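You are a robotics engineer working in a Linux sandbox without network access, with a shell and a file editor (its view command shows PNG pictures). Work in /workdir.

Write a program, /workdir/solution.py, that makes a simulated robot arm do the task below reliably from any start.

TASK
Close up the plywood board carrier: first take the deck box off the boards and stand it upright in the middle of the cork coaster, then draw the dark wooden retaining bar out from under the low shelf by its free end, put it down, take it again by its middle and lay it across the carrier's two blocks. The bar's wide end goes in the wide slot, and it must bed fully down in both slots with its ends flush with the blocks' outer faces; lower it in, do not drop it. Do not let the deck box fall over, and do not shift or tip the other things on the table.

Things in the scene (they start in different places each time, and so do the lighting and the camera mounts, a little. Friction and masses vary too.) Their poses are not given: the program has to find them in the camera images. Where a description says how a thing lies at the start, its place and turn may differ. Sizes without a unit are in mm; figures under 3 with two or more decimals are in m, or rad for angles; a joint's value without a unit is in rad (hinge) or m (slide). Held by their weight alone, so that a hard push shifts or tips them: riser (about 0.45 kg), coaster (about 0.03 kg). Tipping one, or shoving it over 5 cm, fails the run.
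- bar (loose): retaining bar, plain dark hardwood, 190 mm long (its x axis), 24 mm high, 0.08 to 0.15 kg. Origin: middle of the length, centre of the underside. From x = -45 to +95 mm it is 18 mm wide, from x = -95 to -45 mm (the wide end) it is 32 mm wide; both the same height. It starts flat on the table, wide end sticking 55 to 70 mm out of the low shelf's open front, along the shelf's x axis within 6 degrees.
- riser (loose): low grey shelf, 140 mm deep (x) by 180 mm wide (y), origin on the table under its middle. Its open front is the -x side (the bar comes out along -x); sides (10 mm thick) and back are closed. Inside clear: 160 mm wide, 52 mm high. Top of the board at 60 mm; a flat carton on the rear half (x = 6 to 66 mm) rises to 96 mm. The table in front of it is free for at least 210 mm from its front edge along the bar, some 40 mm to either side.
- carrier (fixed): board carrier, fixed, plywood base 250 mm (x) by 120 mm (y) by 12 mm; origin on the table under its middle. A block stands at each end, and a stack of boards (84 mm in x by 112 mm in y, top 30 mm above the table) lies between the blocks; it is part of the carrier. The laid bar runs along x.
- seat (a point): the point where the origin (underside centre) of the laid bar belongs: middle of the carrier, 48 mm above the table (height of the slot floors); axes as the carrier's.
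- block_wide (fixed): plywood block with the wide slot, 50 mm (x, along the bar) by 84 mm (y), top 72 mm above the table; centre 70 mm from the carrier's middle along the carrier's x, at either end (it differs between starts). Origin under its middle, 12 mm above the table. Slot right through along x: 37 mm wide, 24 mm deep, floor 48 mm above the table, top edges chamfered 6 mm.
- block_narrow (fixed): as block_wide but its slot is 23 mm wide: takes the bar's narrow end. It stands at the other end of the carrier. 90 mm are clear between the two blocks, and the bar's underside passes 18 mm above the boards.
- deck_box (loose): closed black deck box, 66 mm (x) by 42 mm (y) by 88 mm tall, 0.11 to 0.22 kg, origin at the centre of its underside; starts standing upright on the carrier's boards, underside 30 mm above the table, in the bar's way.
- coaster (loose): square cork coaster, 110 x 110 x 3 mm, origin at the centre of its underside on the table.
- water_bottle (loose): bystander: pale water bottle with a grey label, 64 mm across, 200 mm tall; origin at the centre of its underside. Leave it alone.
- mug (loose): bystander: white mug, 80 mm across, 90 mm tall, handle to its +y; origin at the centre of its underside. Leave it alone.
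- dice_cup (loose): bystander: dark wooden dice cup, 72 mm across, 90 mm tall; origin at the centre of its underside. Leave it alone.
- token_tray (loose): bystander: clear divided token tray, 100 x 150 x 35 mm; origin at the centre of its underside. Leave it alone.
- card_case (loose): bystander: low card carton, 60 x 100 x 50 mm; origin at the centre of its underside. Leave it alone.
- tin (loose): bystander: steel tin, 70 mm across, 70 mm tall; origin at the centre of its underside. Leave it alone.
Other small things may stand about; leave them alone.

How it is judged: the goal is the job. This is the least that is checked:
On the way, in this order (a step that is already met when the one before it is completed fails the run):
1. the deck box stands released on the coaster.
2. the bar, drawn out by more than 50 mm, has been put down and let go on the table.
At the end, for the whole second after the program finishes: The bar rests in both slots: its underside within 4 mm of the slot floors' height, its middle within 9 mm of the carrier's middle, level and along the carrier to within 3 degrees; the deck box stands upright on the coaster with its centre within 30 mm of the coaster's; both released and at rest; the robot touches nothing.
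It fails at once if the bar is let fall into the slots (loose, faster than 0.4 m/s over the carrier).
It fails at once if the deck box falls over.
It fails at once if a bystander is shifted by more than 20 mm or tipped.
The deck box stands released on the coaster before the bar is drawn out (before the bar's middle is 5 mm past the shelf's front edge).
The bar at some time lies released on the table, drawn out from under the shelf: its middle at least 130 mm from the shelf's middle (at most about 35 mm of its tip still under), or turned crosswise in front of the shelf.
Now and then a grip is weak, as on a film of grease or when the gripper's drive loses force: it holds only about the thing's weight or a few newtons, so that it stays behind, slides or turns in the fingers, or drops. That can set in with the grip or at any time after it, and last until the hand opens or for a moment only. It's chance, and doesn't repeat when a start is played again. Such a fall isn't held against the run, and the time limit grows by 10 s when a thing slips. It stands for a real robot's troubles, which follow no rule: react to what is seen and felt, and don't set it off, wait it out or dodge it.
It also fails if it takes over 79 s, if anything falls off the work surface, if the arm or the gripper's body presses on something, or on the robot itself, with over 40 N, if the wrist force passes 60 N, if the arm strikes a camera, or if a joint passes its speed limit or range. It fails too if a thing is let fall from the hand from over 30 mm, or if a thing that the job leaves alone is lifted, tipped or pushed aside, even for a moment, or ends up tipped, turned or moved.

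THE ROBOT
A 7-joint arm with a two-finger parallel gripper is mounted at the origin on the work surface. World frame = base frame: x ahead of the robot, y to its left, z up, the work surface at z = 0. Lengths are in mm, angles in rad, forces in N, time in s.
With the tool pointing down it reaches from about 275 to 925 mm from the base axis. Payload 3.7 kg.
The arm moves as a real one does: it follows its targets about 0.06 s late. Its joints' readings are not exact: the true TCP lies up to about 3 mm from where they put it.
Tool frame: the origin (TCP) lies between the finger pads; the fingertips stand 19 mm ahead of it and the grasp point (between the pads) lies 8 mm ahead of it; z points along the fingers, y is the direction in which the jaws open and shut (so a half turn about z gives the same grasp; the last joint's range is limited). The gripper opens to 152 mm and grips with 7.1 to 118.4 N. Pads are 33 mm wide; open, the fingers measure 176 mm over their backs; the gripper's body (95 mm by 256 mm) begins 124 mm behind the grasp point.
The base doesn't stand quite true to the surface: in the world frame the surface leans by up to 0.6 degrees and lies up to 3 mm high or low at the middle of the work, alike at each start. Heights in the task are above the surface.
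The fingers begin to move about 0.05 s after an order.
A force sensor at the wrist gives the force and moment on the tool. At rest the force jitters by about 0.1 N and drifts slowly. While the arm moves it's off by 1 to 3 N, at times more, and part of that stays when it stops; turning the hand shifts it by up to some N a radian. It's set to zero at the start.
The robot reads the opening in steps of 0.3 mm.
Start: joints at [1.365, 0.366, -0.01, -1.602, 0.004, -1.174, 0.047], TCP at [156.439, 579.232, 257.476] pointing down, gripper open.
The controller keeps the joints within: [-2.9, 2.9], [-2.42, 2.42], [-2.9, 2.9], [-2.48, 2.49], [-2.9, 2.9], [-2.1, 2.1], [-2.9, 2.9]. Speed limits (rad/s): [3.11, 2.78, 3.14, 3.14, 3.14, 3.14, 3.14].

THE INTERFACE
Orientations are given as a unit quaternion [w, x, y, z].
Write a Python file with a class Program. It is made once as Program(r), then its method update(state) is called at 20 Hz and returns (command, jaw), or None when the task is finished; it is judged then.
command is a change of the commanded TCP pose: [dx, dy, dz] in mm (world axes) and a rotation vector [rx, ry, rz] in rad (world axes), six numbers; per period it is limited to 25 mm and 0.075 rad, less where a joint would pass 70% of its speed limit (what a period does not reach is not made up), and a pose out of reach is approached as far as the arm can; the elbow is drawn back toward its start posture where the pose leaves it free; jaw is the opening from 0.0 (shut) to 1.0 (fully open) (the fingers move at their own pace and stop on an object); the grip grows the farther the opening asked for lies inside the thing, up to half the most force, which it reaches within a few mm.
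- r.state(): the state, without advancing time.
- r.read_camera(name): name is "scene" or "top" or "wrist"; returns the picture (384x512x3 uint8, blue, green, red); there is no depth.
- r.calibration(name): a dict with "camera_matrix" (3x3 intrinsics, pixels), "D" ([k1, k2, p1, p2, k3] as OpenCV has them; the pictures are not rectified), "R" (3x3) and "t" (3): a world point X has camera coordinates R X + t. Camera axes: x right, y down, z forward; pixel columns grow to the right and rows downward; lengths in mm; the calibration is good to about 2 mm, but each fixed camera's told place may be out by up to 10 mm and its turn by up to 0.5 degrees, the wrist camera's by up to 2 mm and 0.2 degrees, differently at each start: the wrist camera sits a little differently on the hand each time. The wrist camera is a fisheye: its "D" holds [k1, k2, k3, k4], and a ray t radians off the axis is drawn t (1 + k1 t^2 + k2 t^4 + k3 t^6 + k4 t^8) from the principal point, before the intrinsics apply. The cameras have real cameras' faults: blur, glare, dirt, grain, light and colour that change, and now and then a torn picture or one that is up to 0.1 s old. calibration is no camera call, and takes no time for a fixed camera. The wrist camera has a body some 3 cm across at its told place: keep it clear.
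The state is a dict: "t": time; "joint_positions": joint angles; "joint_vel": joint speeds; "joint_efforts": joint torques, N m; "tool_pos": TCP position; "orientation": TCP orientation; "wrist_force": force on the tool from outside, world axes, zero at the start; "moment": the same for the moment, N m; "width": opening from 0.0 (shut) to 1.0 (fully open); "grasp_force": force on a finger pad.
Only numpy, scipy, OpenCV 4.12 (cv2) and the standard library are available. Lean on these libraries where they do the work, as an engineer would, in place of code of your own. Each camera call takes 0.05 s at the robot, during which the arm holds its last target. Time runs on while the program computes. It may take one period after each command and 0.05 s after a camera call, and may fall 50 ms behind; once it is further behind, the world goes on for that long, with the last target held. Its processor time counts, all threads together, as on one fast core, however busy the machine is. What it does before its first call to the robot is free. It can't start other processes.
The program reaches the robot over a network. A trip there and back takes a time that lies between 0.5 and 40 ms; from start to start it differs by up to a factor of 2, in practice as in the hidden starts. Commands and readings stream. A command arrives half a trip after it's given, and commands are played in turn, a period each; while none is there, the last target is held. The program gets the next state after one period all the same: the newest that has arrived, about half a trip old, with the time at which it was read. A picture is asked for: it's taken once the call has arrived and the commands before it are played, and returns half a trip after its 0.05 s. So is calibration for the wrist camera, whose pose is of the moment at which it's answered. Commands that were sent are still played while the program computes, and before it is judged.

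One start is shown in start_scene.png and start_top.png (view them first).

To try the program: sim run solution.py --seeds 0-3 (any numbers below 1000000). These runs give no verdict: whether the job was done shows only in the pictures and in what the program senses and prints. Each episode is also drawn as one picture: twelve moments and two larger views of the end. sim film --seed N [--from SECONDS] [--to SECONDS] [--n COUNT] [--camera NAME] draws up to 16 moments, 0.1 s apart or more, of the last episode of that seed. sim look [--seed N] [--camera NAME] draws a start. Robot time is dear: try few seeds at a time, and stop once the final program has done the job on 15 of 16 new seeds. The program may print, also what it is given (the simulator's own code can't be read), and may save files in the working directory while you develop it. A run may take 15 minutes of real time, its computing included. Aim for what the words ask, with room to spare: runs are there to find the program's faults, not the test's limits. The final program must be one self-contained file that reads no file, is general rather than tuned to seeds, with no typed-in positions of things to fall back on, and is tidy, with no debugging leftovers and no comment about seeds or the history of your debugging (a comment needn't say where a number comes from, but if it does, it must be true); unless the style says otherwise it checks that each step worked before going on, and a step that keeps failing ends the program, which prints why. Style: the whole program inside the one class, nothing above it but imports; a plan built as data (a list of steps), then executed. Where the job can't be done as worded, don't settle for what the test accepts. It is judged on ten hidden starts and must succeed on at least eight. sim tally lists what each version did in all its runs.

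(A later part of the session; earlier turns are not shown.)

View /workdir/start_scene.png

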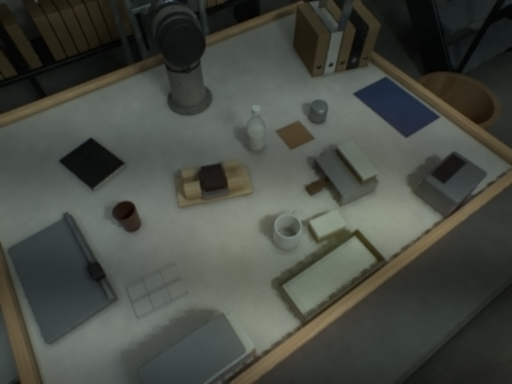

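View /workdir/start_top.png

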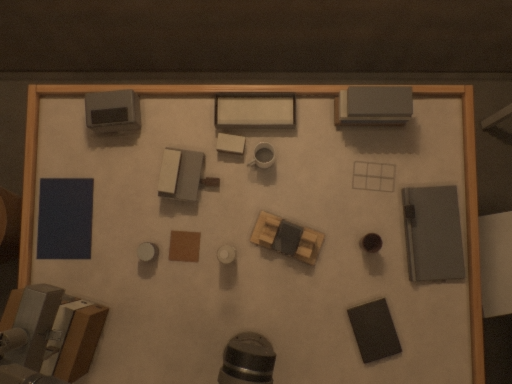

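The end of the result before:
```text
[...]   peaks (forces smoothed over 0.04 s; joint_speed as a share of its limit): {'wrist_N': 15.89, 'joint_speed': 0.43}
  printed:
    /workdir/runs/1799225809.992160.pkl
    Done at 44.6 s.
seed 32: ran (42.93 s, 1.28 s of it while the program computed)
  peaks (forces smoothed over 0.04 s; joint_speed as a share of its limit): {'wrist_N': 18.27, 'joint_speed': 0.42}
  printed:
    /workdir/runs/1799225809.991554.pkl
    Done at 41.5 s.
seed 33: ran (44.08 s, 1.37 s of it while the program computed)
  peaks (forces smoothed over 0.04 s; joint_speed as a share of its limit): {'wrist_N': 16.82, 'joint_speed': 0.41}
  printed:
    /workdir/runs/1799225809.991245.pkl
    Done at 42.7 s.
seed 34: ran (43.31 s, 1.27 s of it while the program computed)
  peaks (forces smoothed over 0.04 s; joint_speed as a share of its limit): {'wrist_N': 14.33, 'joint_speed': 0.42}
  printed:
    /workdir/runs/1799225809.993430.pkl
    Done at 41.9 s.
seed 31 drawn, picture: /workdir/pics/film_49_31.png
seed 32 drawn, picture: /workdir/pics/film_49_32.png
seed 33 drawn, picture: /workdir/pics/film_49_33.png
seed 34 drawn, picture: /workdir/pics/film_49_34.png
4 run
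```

```bash
cd /workdir; python3 summ.py 4; cat summ.py
```

View /workdir/m.png

```text
991245 slot margin 0.047 seat [-0.77 -2.07] box [-0.65 -0.45] {'coaster': np.float64(0.68), 'box': np.float64(0.5), 'shelf': np.float64(0.54), 'bar': np.float64(0.36)} bottles 1 bodygap 47.0 lat 4.6 z -3.0 -1.6 tipmin 3.4
991554 slot margin 0.049 seat [ 0.12 -2.24] box [ 1.59 -0.49] {'coaster': np.float64(0.73), 'box': np.float64(0.52), 'shelf': np.float64(0.58), 'bar': np.float64(0.33)} bottles 1 bodygap 34.0 lat 3.8 z -1.3 2.0 tipmin 7.7
992160 slot margin 0.038 seat [-0.14 -0.38] box [-1.15 -0.96] {'coaster': np.float64(0.66), 'box': np.float64(0.48), 'shelf': np.float64(0.49), 'bar': np.float64(0.42)} bottles 1 bodygap 42.0 lat 6.9 z -1.5 -1.0 tipmin 4.8
993430 slot margin 0.044 seat [-1.02 -1.75] box [-0.27 -1.77] {'coaster': np.float64(0.67), 'box': np.float64(0.51), 'shelf': np.float64(0.43), 'bar': np.float64(0.43)} bottles 1 bodygap 74.0 lat 4.3 z -2.6 -0.2 tipmin 5.0
from show import *
import glob,pickle
o=[]
for f in sorted(glob.glob('runs/*.pkl'))[-int(sys.argv[1]):]:
    L=pickle.load(open(f,'rb')); F=L['fits']; k=f[-10:-4]
    car=[x['score'] for x in F if x['name']=='carrier' and x['k'].get('free')==(0,1,2,3)]
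    b,c=[x for x in F if x['name']=='bar'][-1],F[-1]
    mins={n:round(min(x['score'] for x in F if x['name']==n),2) for n in ('coaster','box','shelf','bar')}
    P.poses=L['poses'];P.bottles=L['bottles']
    H=np.array([np.r_[t[0]['tool_pos'],t[1][3:]] for t in L['ticks']])
    lat=max(np.linalg.norm(t[0]['wrist_force'][:2]) for t in L['ticks'])
    print(k,'slot margin',round(abs(car[0]-car[1]),3),'seat',P.to_local(c['pose'],b['pose'][:3])[:2],'box',(L['poses']['box']-L['poses']['coaster'])[:2],mins,'bottles',len(P.bottles),'bodygap',P.body_gap(H).min().round(),'lat',lat.round(1),'z',round(L['poses']['carrier'][2],1),round(L['poses']['coaster'][2],1),'tipmin',(H[:,2].min()-19).round(1))
    v=view(L,b['views'][-1]); o.append(tile(v,'carrier',c['pose'],text=k))
sheet(o,4)
```

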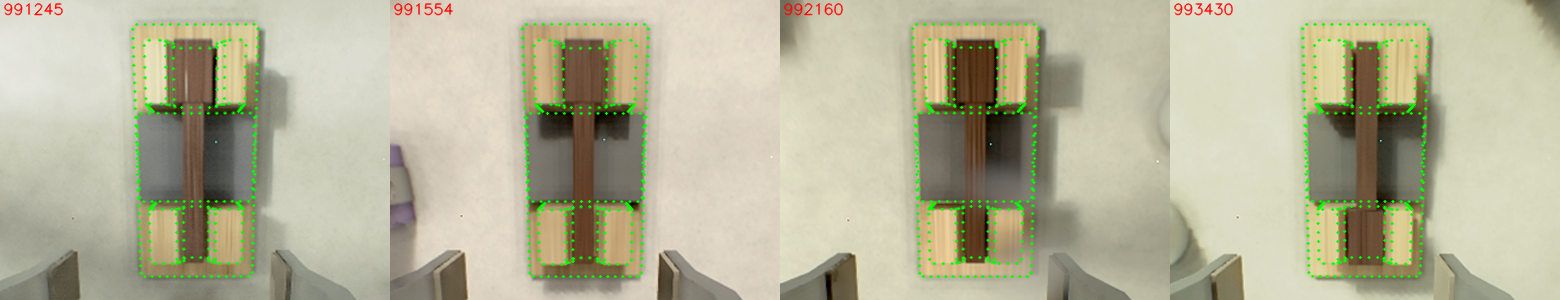

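```bash
cd /workdir; sim run solution.py --seeds 35-38
```

```text
seed 35: ran (41.97 s, 1.3 s of it while the program computed)
  peaks (forces smoothed over 0.04 s; joint_speed as a share of its limit): {'wrist_N': 16.17, 'joint_speed': 0.44}
  printed:
    Done at 40.6 s.
seed 36: ran (48.48 s, 1.45 s of it while the program computed)
  peaks (forces smoothed over 0.04 s; joint_speed as a share of its limit): {'wrist_N': 16.79, 'joint_speed': 0.37}
  printed:
    Done at 47.1 s.
seed 37: ran (42.68 s, 1.32 s of it while the program computed)
  peaks (forces smoothed over 0.04 s; joint_speed as a share of its limit): {'wrist_N': 19.3, 'joint_speed': 0.3}
  printed:
    Done at 41.3 s.
seed 38: ran (42.39 s, 1.14 s of it while the program computed)
  peaks (forces smoothed over 0.04 s; joint_speed as a share of its limit): {'wrist_N': 18.63, 'joint_speed': 0.48}
  printed:
    Done at 41.0 s.
seed 35 drawn, picture: /workdir/pics/film_53_35.png
seed 36 drawn, picture: /workdir/pics/film_53_36.png
seed 37 drawn, picture: /workdir/pics/film_53_37.png
seed 38 drawn, picture: /workdir/pics/film_53_38.png
4 run
```

View /workdir/pics/film_53_35.png

```bash
cd /workdir; python3 -c "
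import cv2;print(cv2.imread('pics/film_53_35.png').shape)"
```

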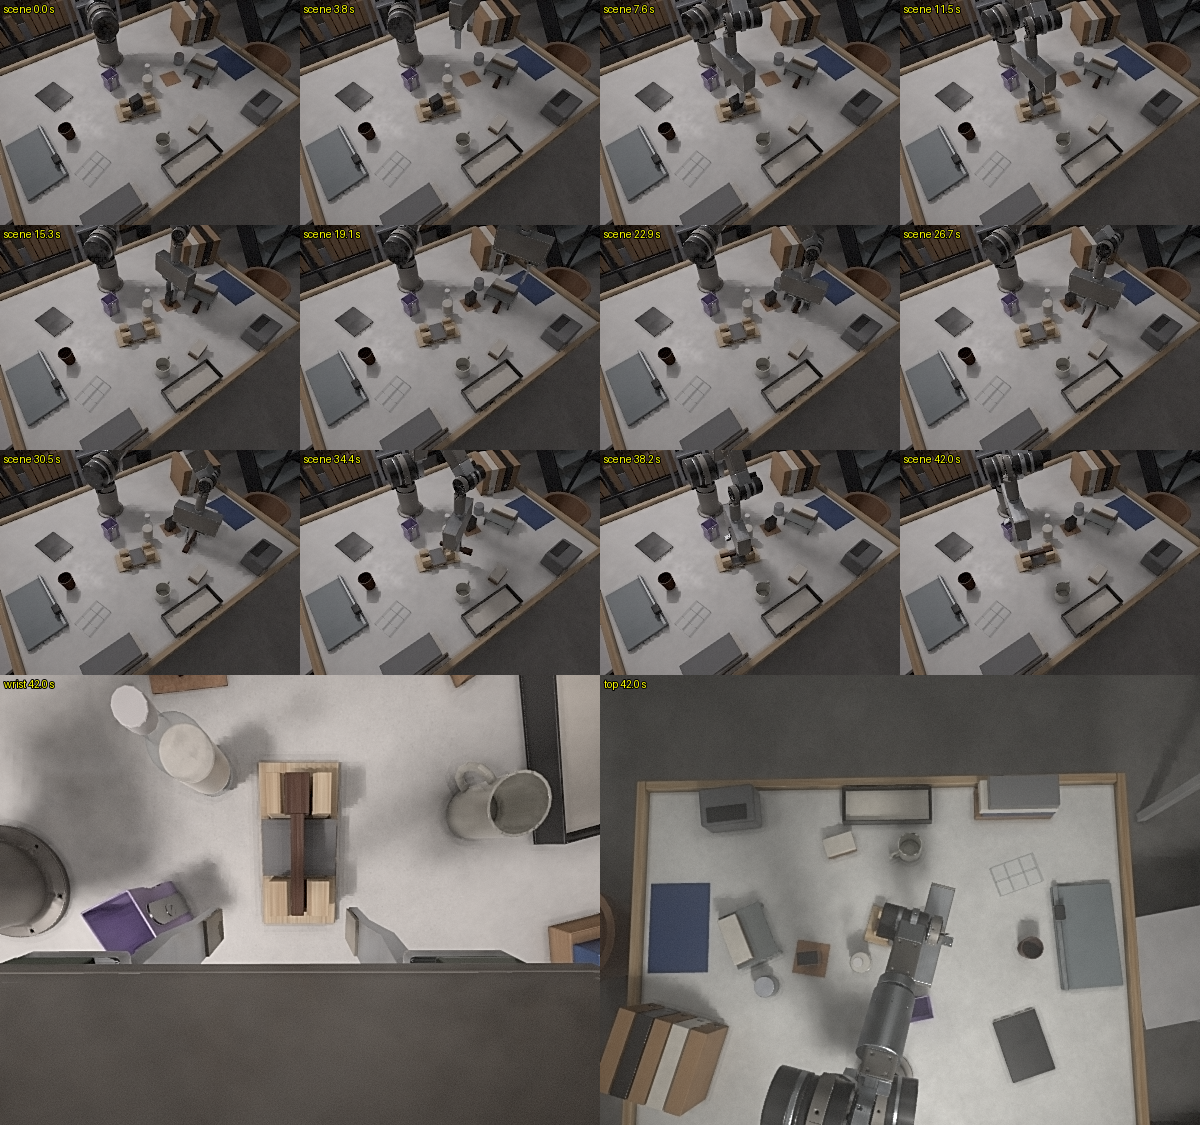

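```text
(1125, 1200, 3)
```

```bash
cd /workdir; cat > ends.py <<'EOF'
import cv2,sys,numpy as np
rows=[]
for f in sys.argv[1:]:
    a=cv2.imread(f); s=a[:225,:300]; e=a[450:675,900:]
    up=lambda i:cv2.resize(i,(480,360),interpolation=cv2.INTER_CUBIC)
    w=cv2.resize(a[675:975,130:470],(408,360)); t=cv2.resize(a[745:1125,620:1160],(511,360))
    r=np.hstack([up(s),up(e),w,t]); cv2.putText(r,f[-6:-4],(5,350),0,1,(0,0,255),2); rows.append(r)
cv2.imwrite('m.png',np.vstack(rows))
EOF
python3 ends.py pics/film_53_3[5-8].png
```

View /workdir/m.png

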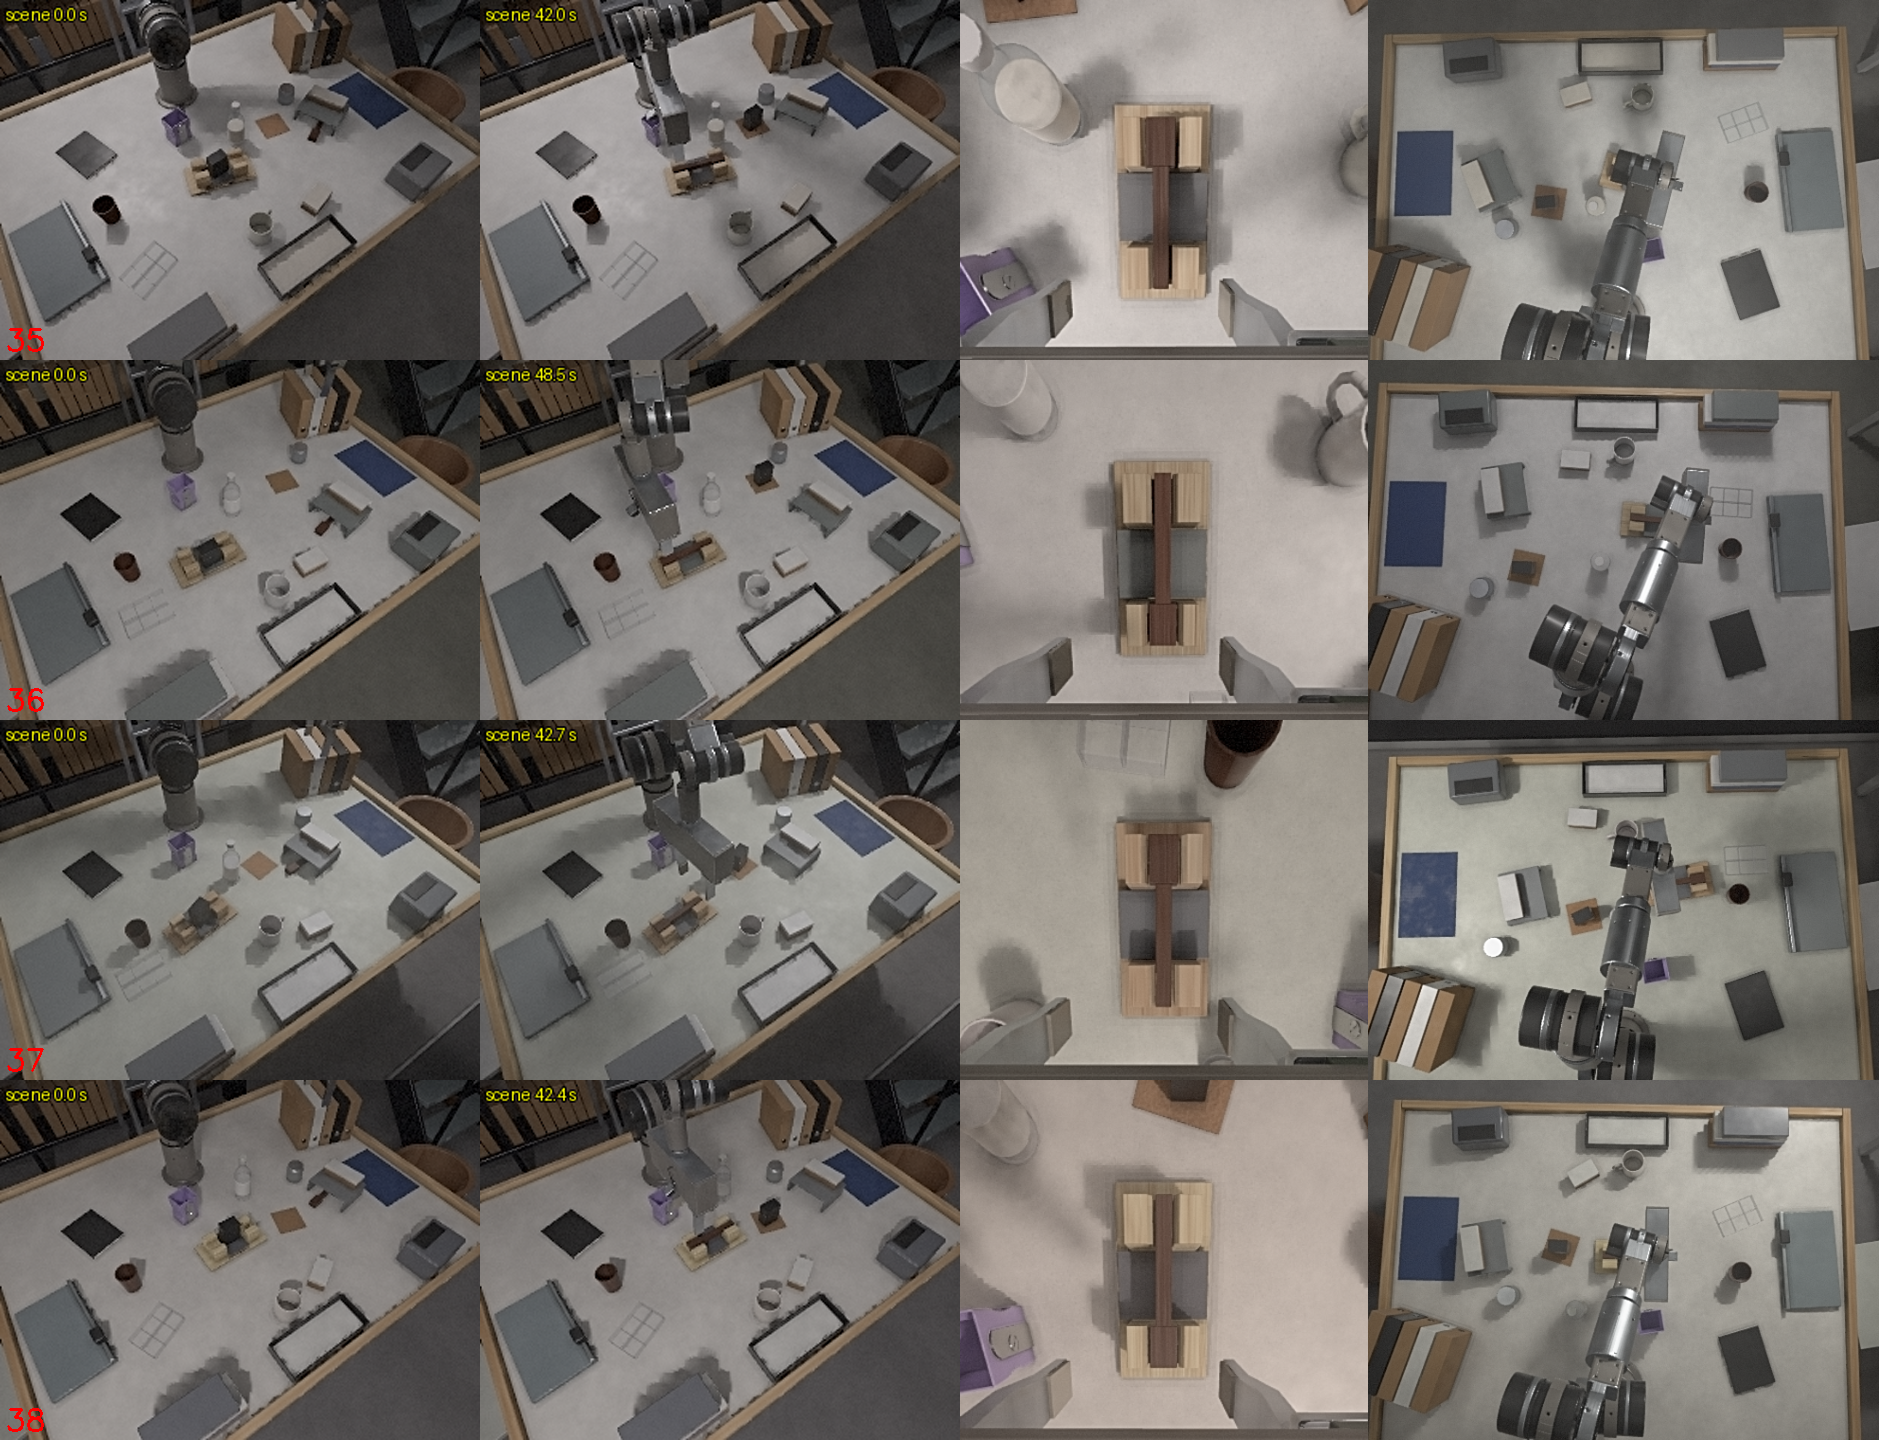

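```bash
cd /workdir; cat grips.py; python3 grips.py 4 | cut -c1-260 | head -40
```

```bash
cd /workdir; sim run solution.py --seeds 39-42
```

```text
import glob,pickle,sys,numpy as np
n=0
for f in sorted(glob.glob('runs/*.pkl'))[-int(sys.argv[1]):]:
    T=pickle.load(open(f,'rb'))['ticks']; print(f)
    seg=[]
    for i,(st,tg,op,h) in enumerate(T):
        w=st['width']*152
        on=i>3 and max(x[2] for x in T[i-3:i+1])<w-2 and abs(T[i-2][0]['width']*152-w)<1 and w>14
        if on: seg.append((st['t'],st['grasp_force'],w,st['tool_pos'][2]))
        elif seg:
            g=np.array(seg); n+=1
            if g[:,1].min()<50: print('   ',f'{g[0,0]:.1f}-{g[-1,0]:.1f} w{g[0,2]:.0f}',' '.join(f'{x:.0f}' for x in g[:70,1]))
            seg=[]
print(n)
runs/1799225809.991245.pkl
runs/1799225809.991554.pkl
    10.8-14.2 w42 59 59 59 59 59 59 59 59 59 59 59 59 59 59 59 59 59 59 59 59 59 59 59 59 59 17 13 59 59 59 59 59 59 59 59 59 59 59 59 59 59 59 59 59 59 59 59 59 59 59 59 59 59 59 59 59 59 59 59 59 59 59 59 59 59 59 59
runs/1799225809.992160.pkl
runs/1799225809.993430.pkl
12
```

```text
seed 39: ran (45.59 s, 1.23 s of it while the program computed)
  peaks (forces smoothed over 0.04 s; joint_speed as a share of its limit): {'wrist_N': 17.39, 'joint_speed': 0.44}
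  printed:
    33.8 s: the grip is weak; gripping again
    Done at 44.2 s.
seed 40: ran (43.61 s, 1.31 s of it while the program computed)
  peaks (forces smoothed over 0.04 s; joint_speed as a share of its limit): {'wrist_N': 20.9, 'joint_speed': 0.42}
  printed:
    11.2 s: the grip is weak; gripping again
    12.0 s: the grip is weak; gripping again
    Done at 42.2 s.
seed 41: ran (44.83 s, 1.27 s of it while the program computed)
  peaks (forces smoothed over 0.04 s; joint_speed as a share of its limit): {'wrist_N': 16.57, 'joint_speed': 0.32}
  printed:
    Done at 43.4 s.
seed 42: ran (44.73 s, 1.57 s of it while the program computed)
  peaks (forces smoothed over 0.04 s; joint_speed as a share of its limit): {'wrist_N': 20.31, 'joint_speed': 0.45}
  printed:
    Done at 43.3 s.
seed 39 drawn, picture: /workdir/pics/film_57_39.png
seed 40 drawn, picture: /workdir/pics/film_57_40.png
seed 41 drawn, picture: /workdir/pics/film_57_41.png
seed 42 drawn, picture: /workdir/pics/film_57_42.png
4 run
```

```bash
cd /workdir; python3 ends.py pics/film_57_*.png
```

View /workdir/m.png

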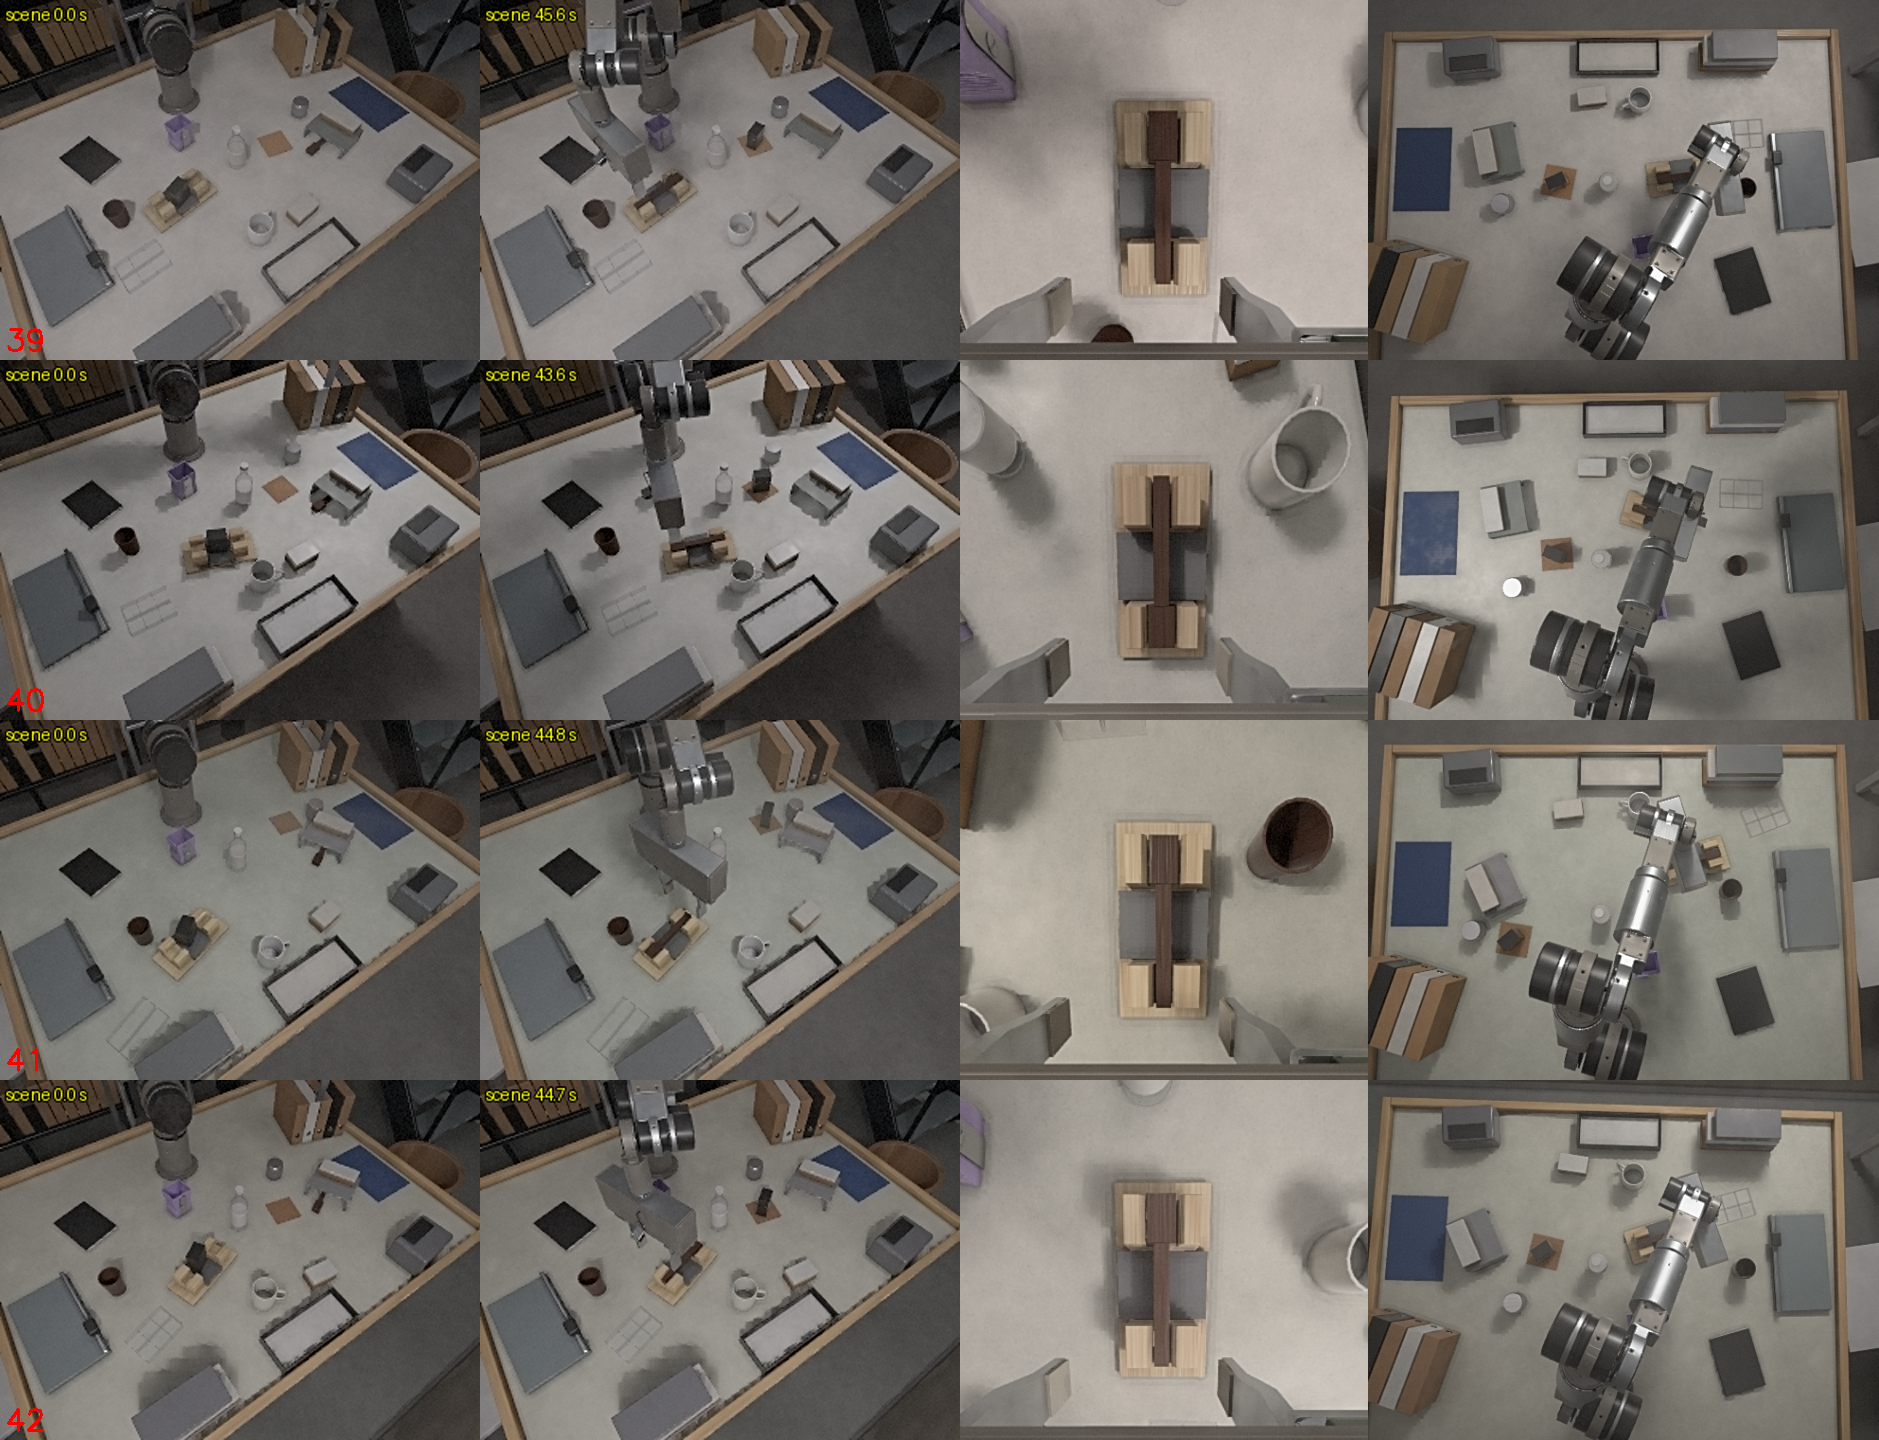

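```bash
cd /workdir; sim run solution.py --seeds 43-46; python3 ends.py $(ls -t pics/film_*_4[3-6].png | head -4 | sort)
```

View /workdir/m.png

```text
seed 43: ran (46.98 s, 1.52 s of it while the program computed)
  peaks (forces smoothed over 0.04 s; joint_speed as a share of its limit): {'wrist_N': 18.22, 'joint_speed': 0.41}
  printed:
    Done at 45.6 s.
seed 44: ran (42.95 s, 1.39 s of it while the program computed)
  peaks (forces smoothed over 0.04 s; joint_speed as a share of its limit): {'wrist_N': 19.88, 'joint_speed': 0.46}
  printed:
    Done at 41.6 s.
seed 45: ran (88.35 s, 4.23 s of it while the program computed)
  peaks (forces smoothed over 0.04 s; joint_speed as a share of its limit): {'wrist_N': 17.48, 'joint_speed': 0.41}
  printed:
    11.9 s: the grip is weak; gripping again
    26.7 s: the grip is weak; gripping again
    45.8 s: could not check the bar: the bar does not lie flush in both slots
    59.8 s: could not check the bar: the bar does not lie flush in both slots
    73.5 s: could not check the bar: the bar does not lie flush in both slots
    87.0 s: could not check the bar: the bar does not lie flush in both slots
    Giving up: 'check the bar' failed 4 times.
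seed 46: ran (44.22 s, 1.37 s of it while the program computed)
  peaks (forces smoothed over 0.04 s; joint_speed as a share of its limit): {'wrist_N': 16.32, 'joint_speed': 0.41}
  printed:
    Done at 42.8 s.
seed 43 drawn, picture: /workdir/pics/film_61_43.png
seed 44 drawn, picture: /workdir/pics/film_61_44.png
seed 45 drawn, picture: /workdir/pics/film_61_45.png
seed 46 drawn, picture: /workdir/pics/film_61_46.png
4 run
```

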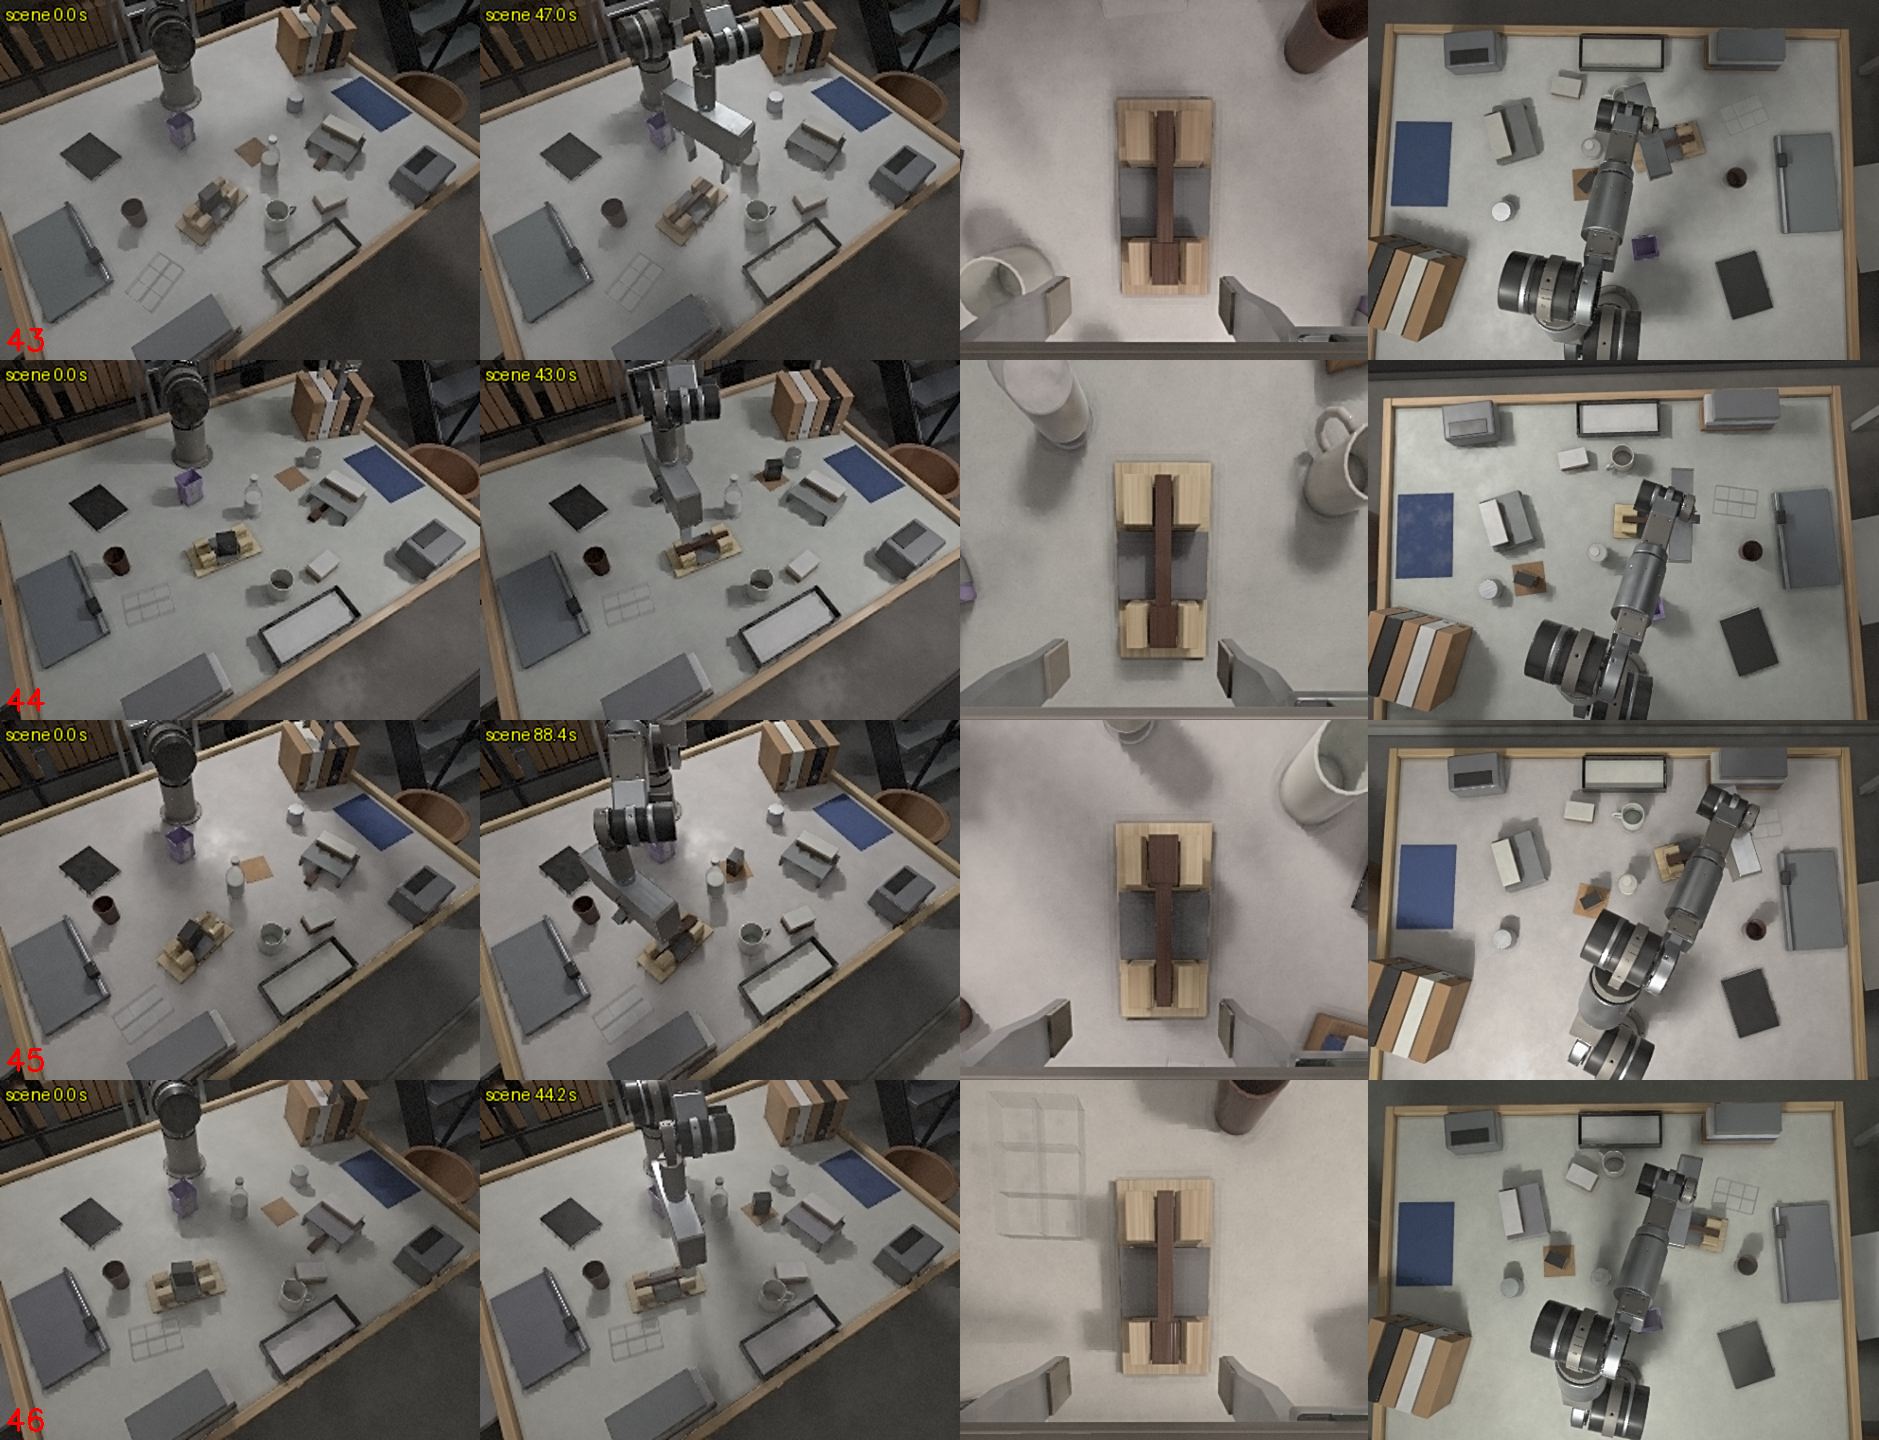

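```bash
cd /workdir; sim film --seed 45 --from 42 --to 47 --n 6 --camera wrist; python3 ends.py pics/film_49_*.png; sim tally; md5sum solution.py; head -8 solution.py; grep -niE "seed|debug|open\(" solution.py
```

View /workdir/m.png

```text
picture: /workdir/pics/part_0_45.png
version 1, probe0.py: 12 runs, on seeds 0-11; peak wrist force 0 N, highest fall 0 mm, largest shift of a thing to be left alone 0 mm
version 2, probe1.py: 4 runs, on seeds 12-15; peak wrist force 3 N, highest fall 0 mm, largest shift of a thing to be left alone 0 mm
version 3, dev.py: 1 runs, on seeds 0; peak wrist force 63 N, highest fall 0 mm, largest shift of a thing to be left alone 0 mm
version 4, dev.py: 1 runs, on seeds 1; peak wrist force 14 N, highest fall 0 mm, largest shift of a thing to be left alone 0 mm
version 5, dev.py: 4 runs, on seeds 2-5; peak wrist force 78 N, highest fall 1 mm, largest shift of a thing to be left alone 0 mm
version 6, dev.py: 4 runs, on seeds 2-5; peak wrist force 18 N, highest fall 4 mm, largest shift of a thing to be left alone 0 mm
version 7, dev.py: 4 runs, on seeds 6-9; peak wrist force 19 N, highest fall 0 mm, largest shift of a thing to be left alone 0 mm
version 8, dev.py: 4 runs, on seeds 16-19; peak wrist force 76 N, highest fall 84 mm, largest shift of a thing to be left alone 1 mm
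version 9, dev.py: 3 runs, on seeds 20-22; peak wrist force 86 N, highest fall 89 mm, largest shift of a thing to be left alone 0 mm
version 10, dev.py: 8 runs, on seeds 23-30; peak wrist force 21 N, highest fall 0 mm, largest shift of a thing to be left alone 0 mm
version 11, dev.py: 4 runs, on seeds 31-34; peak wrist force 18 N, highest fall 0 mm, largest shift of a thing to be left alone 0 mm
version 12, solution.py as it stands: 12 runs, on seeds 35-46; peak wrist force 21 N, highest fall 0 mm, largest shift of a thing to be left alone 1 mm
982b339ceef0804f8bcd1522eac9e5c9  solution.py
import itertools
from types import SimpleNamespace

import cv2
import numpy as np
from scipy import ndimage, optimize
from scipy.spatial.transform import Rotation
```

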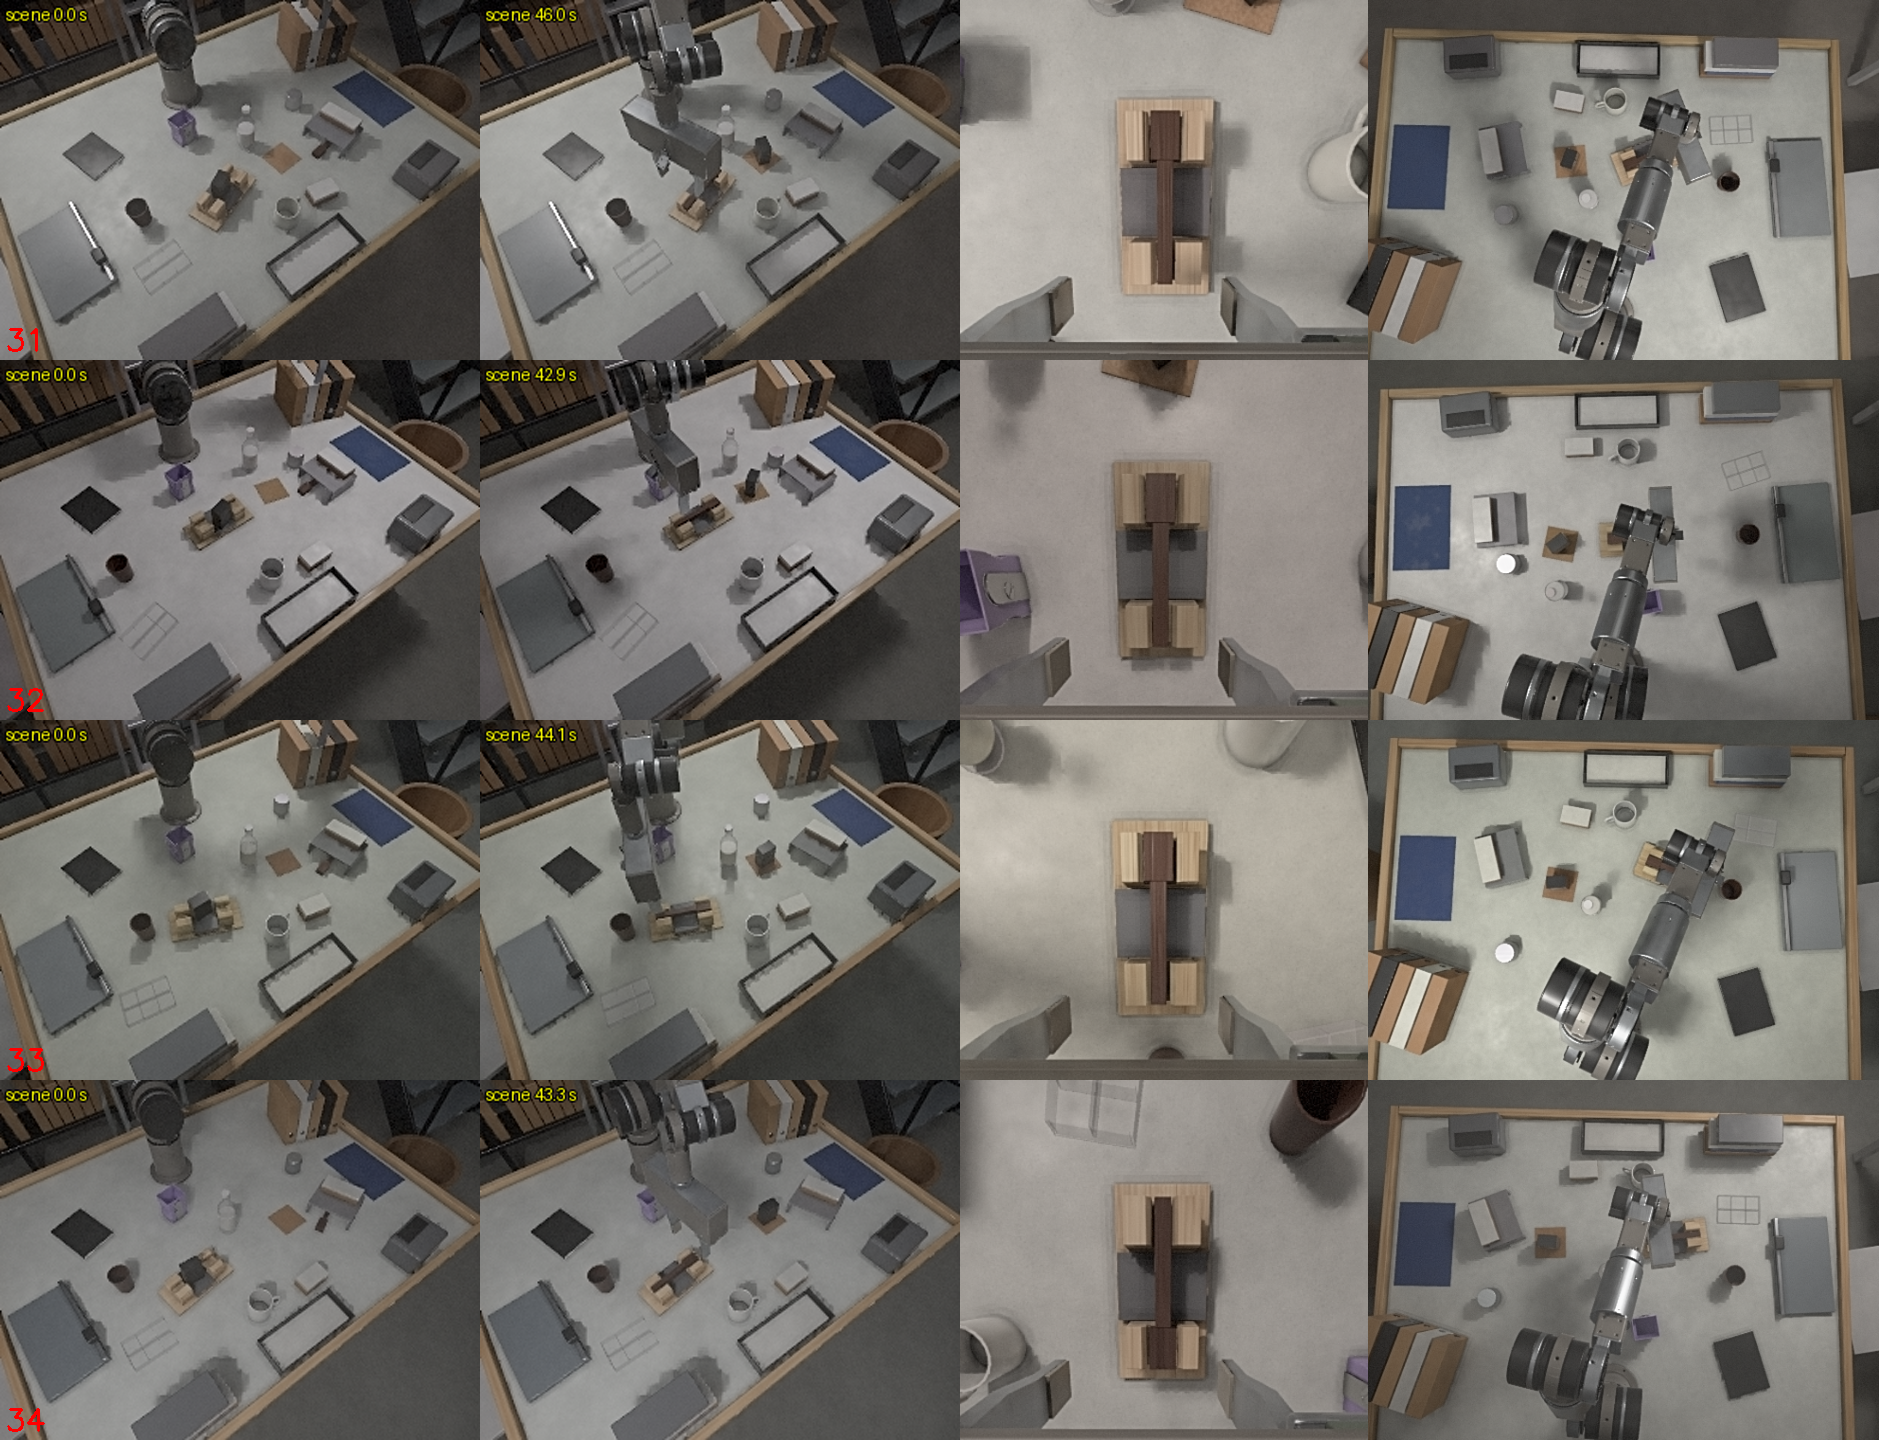

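View /workdir/pics/part_0_45.png

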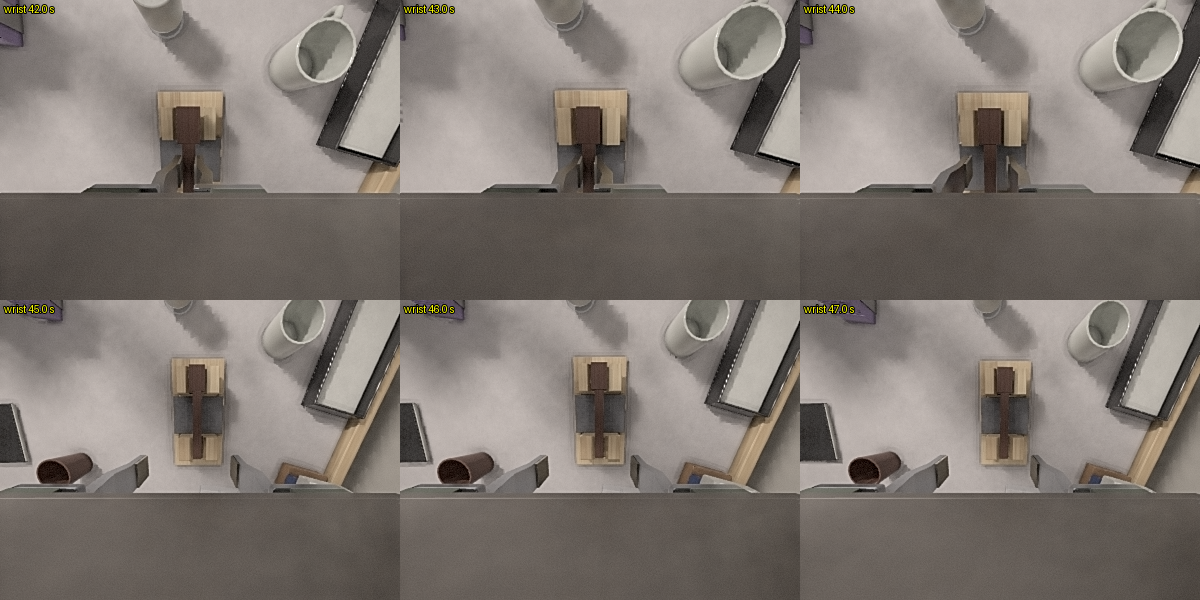

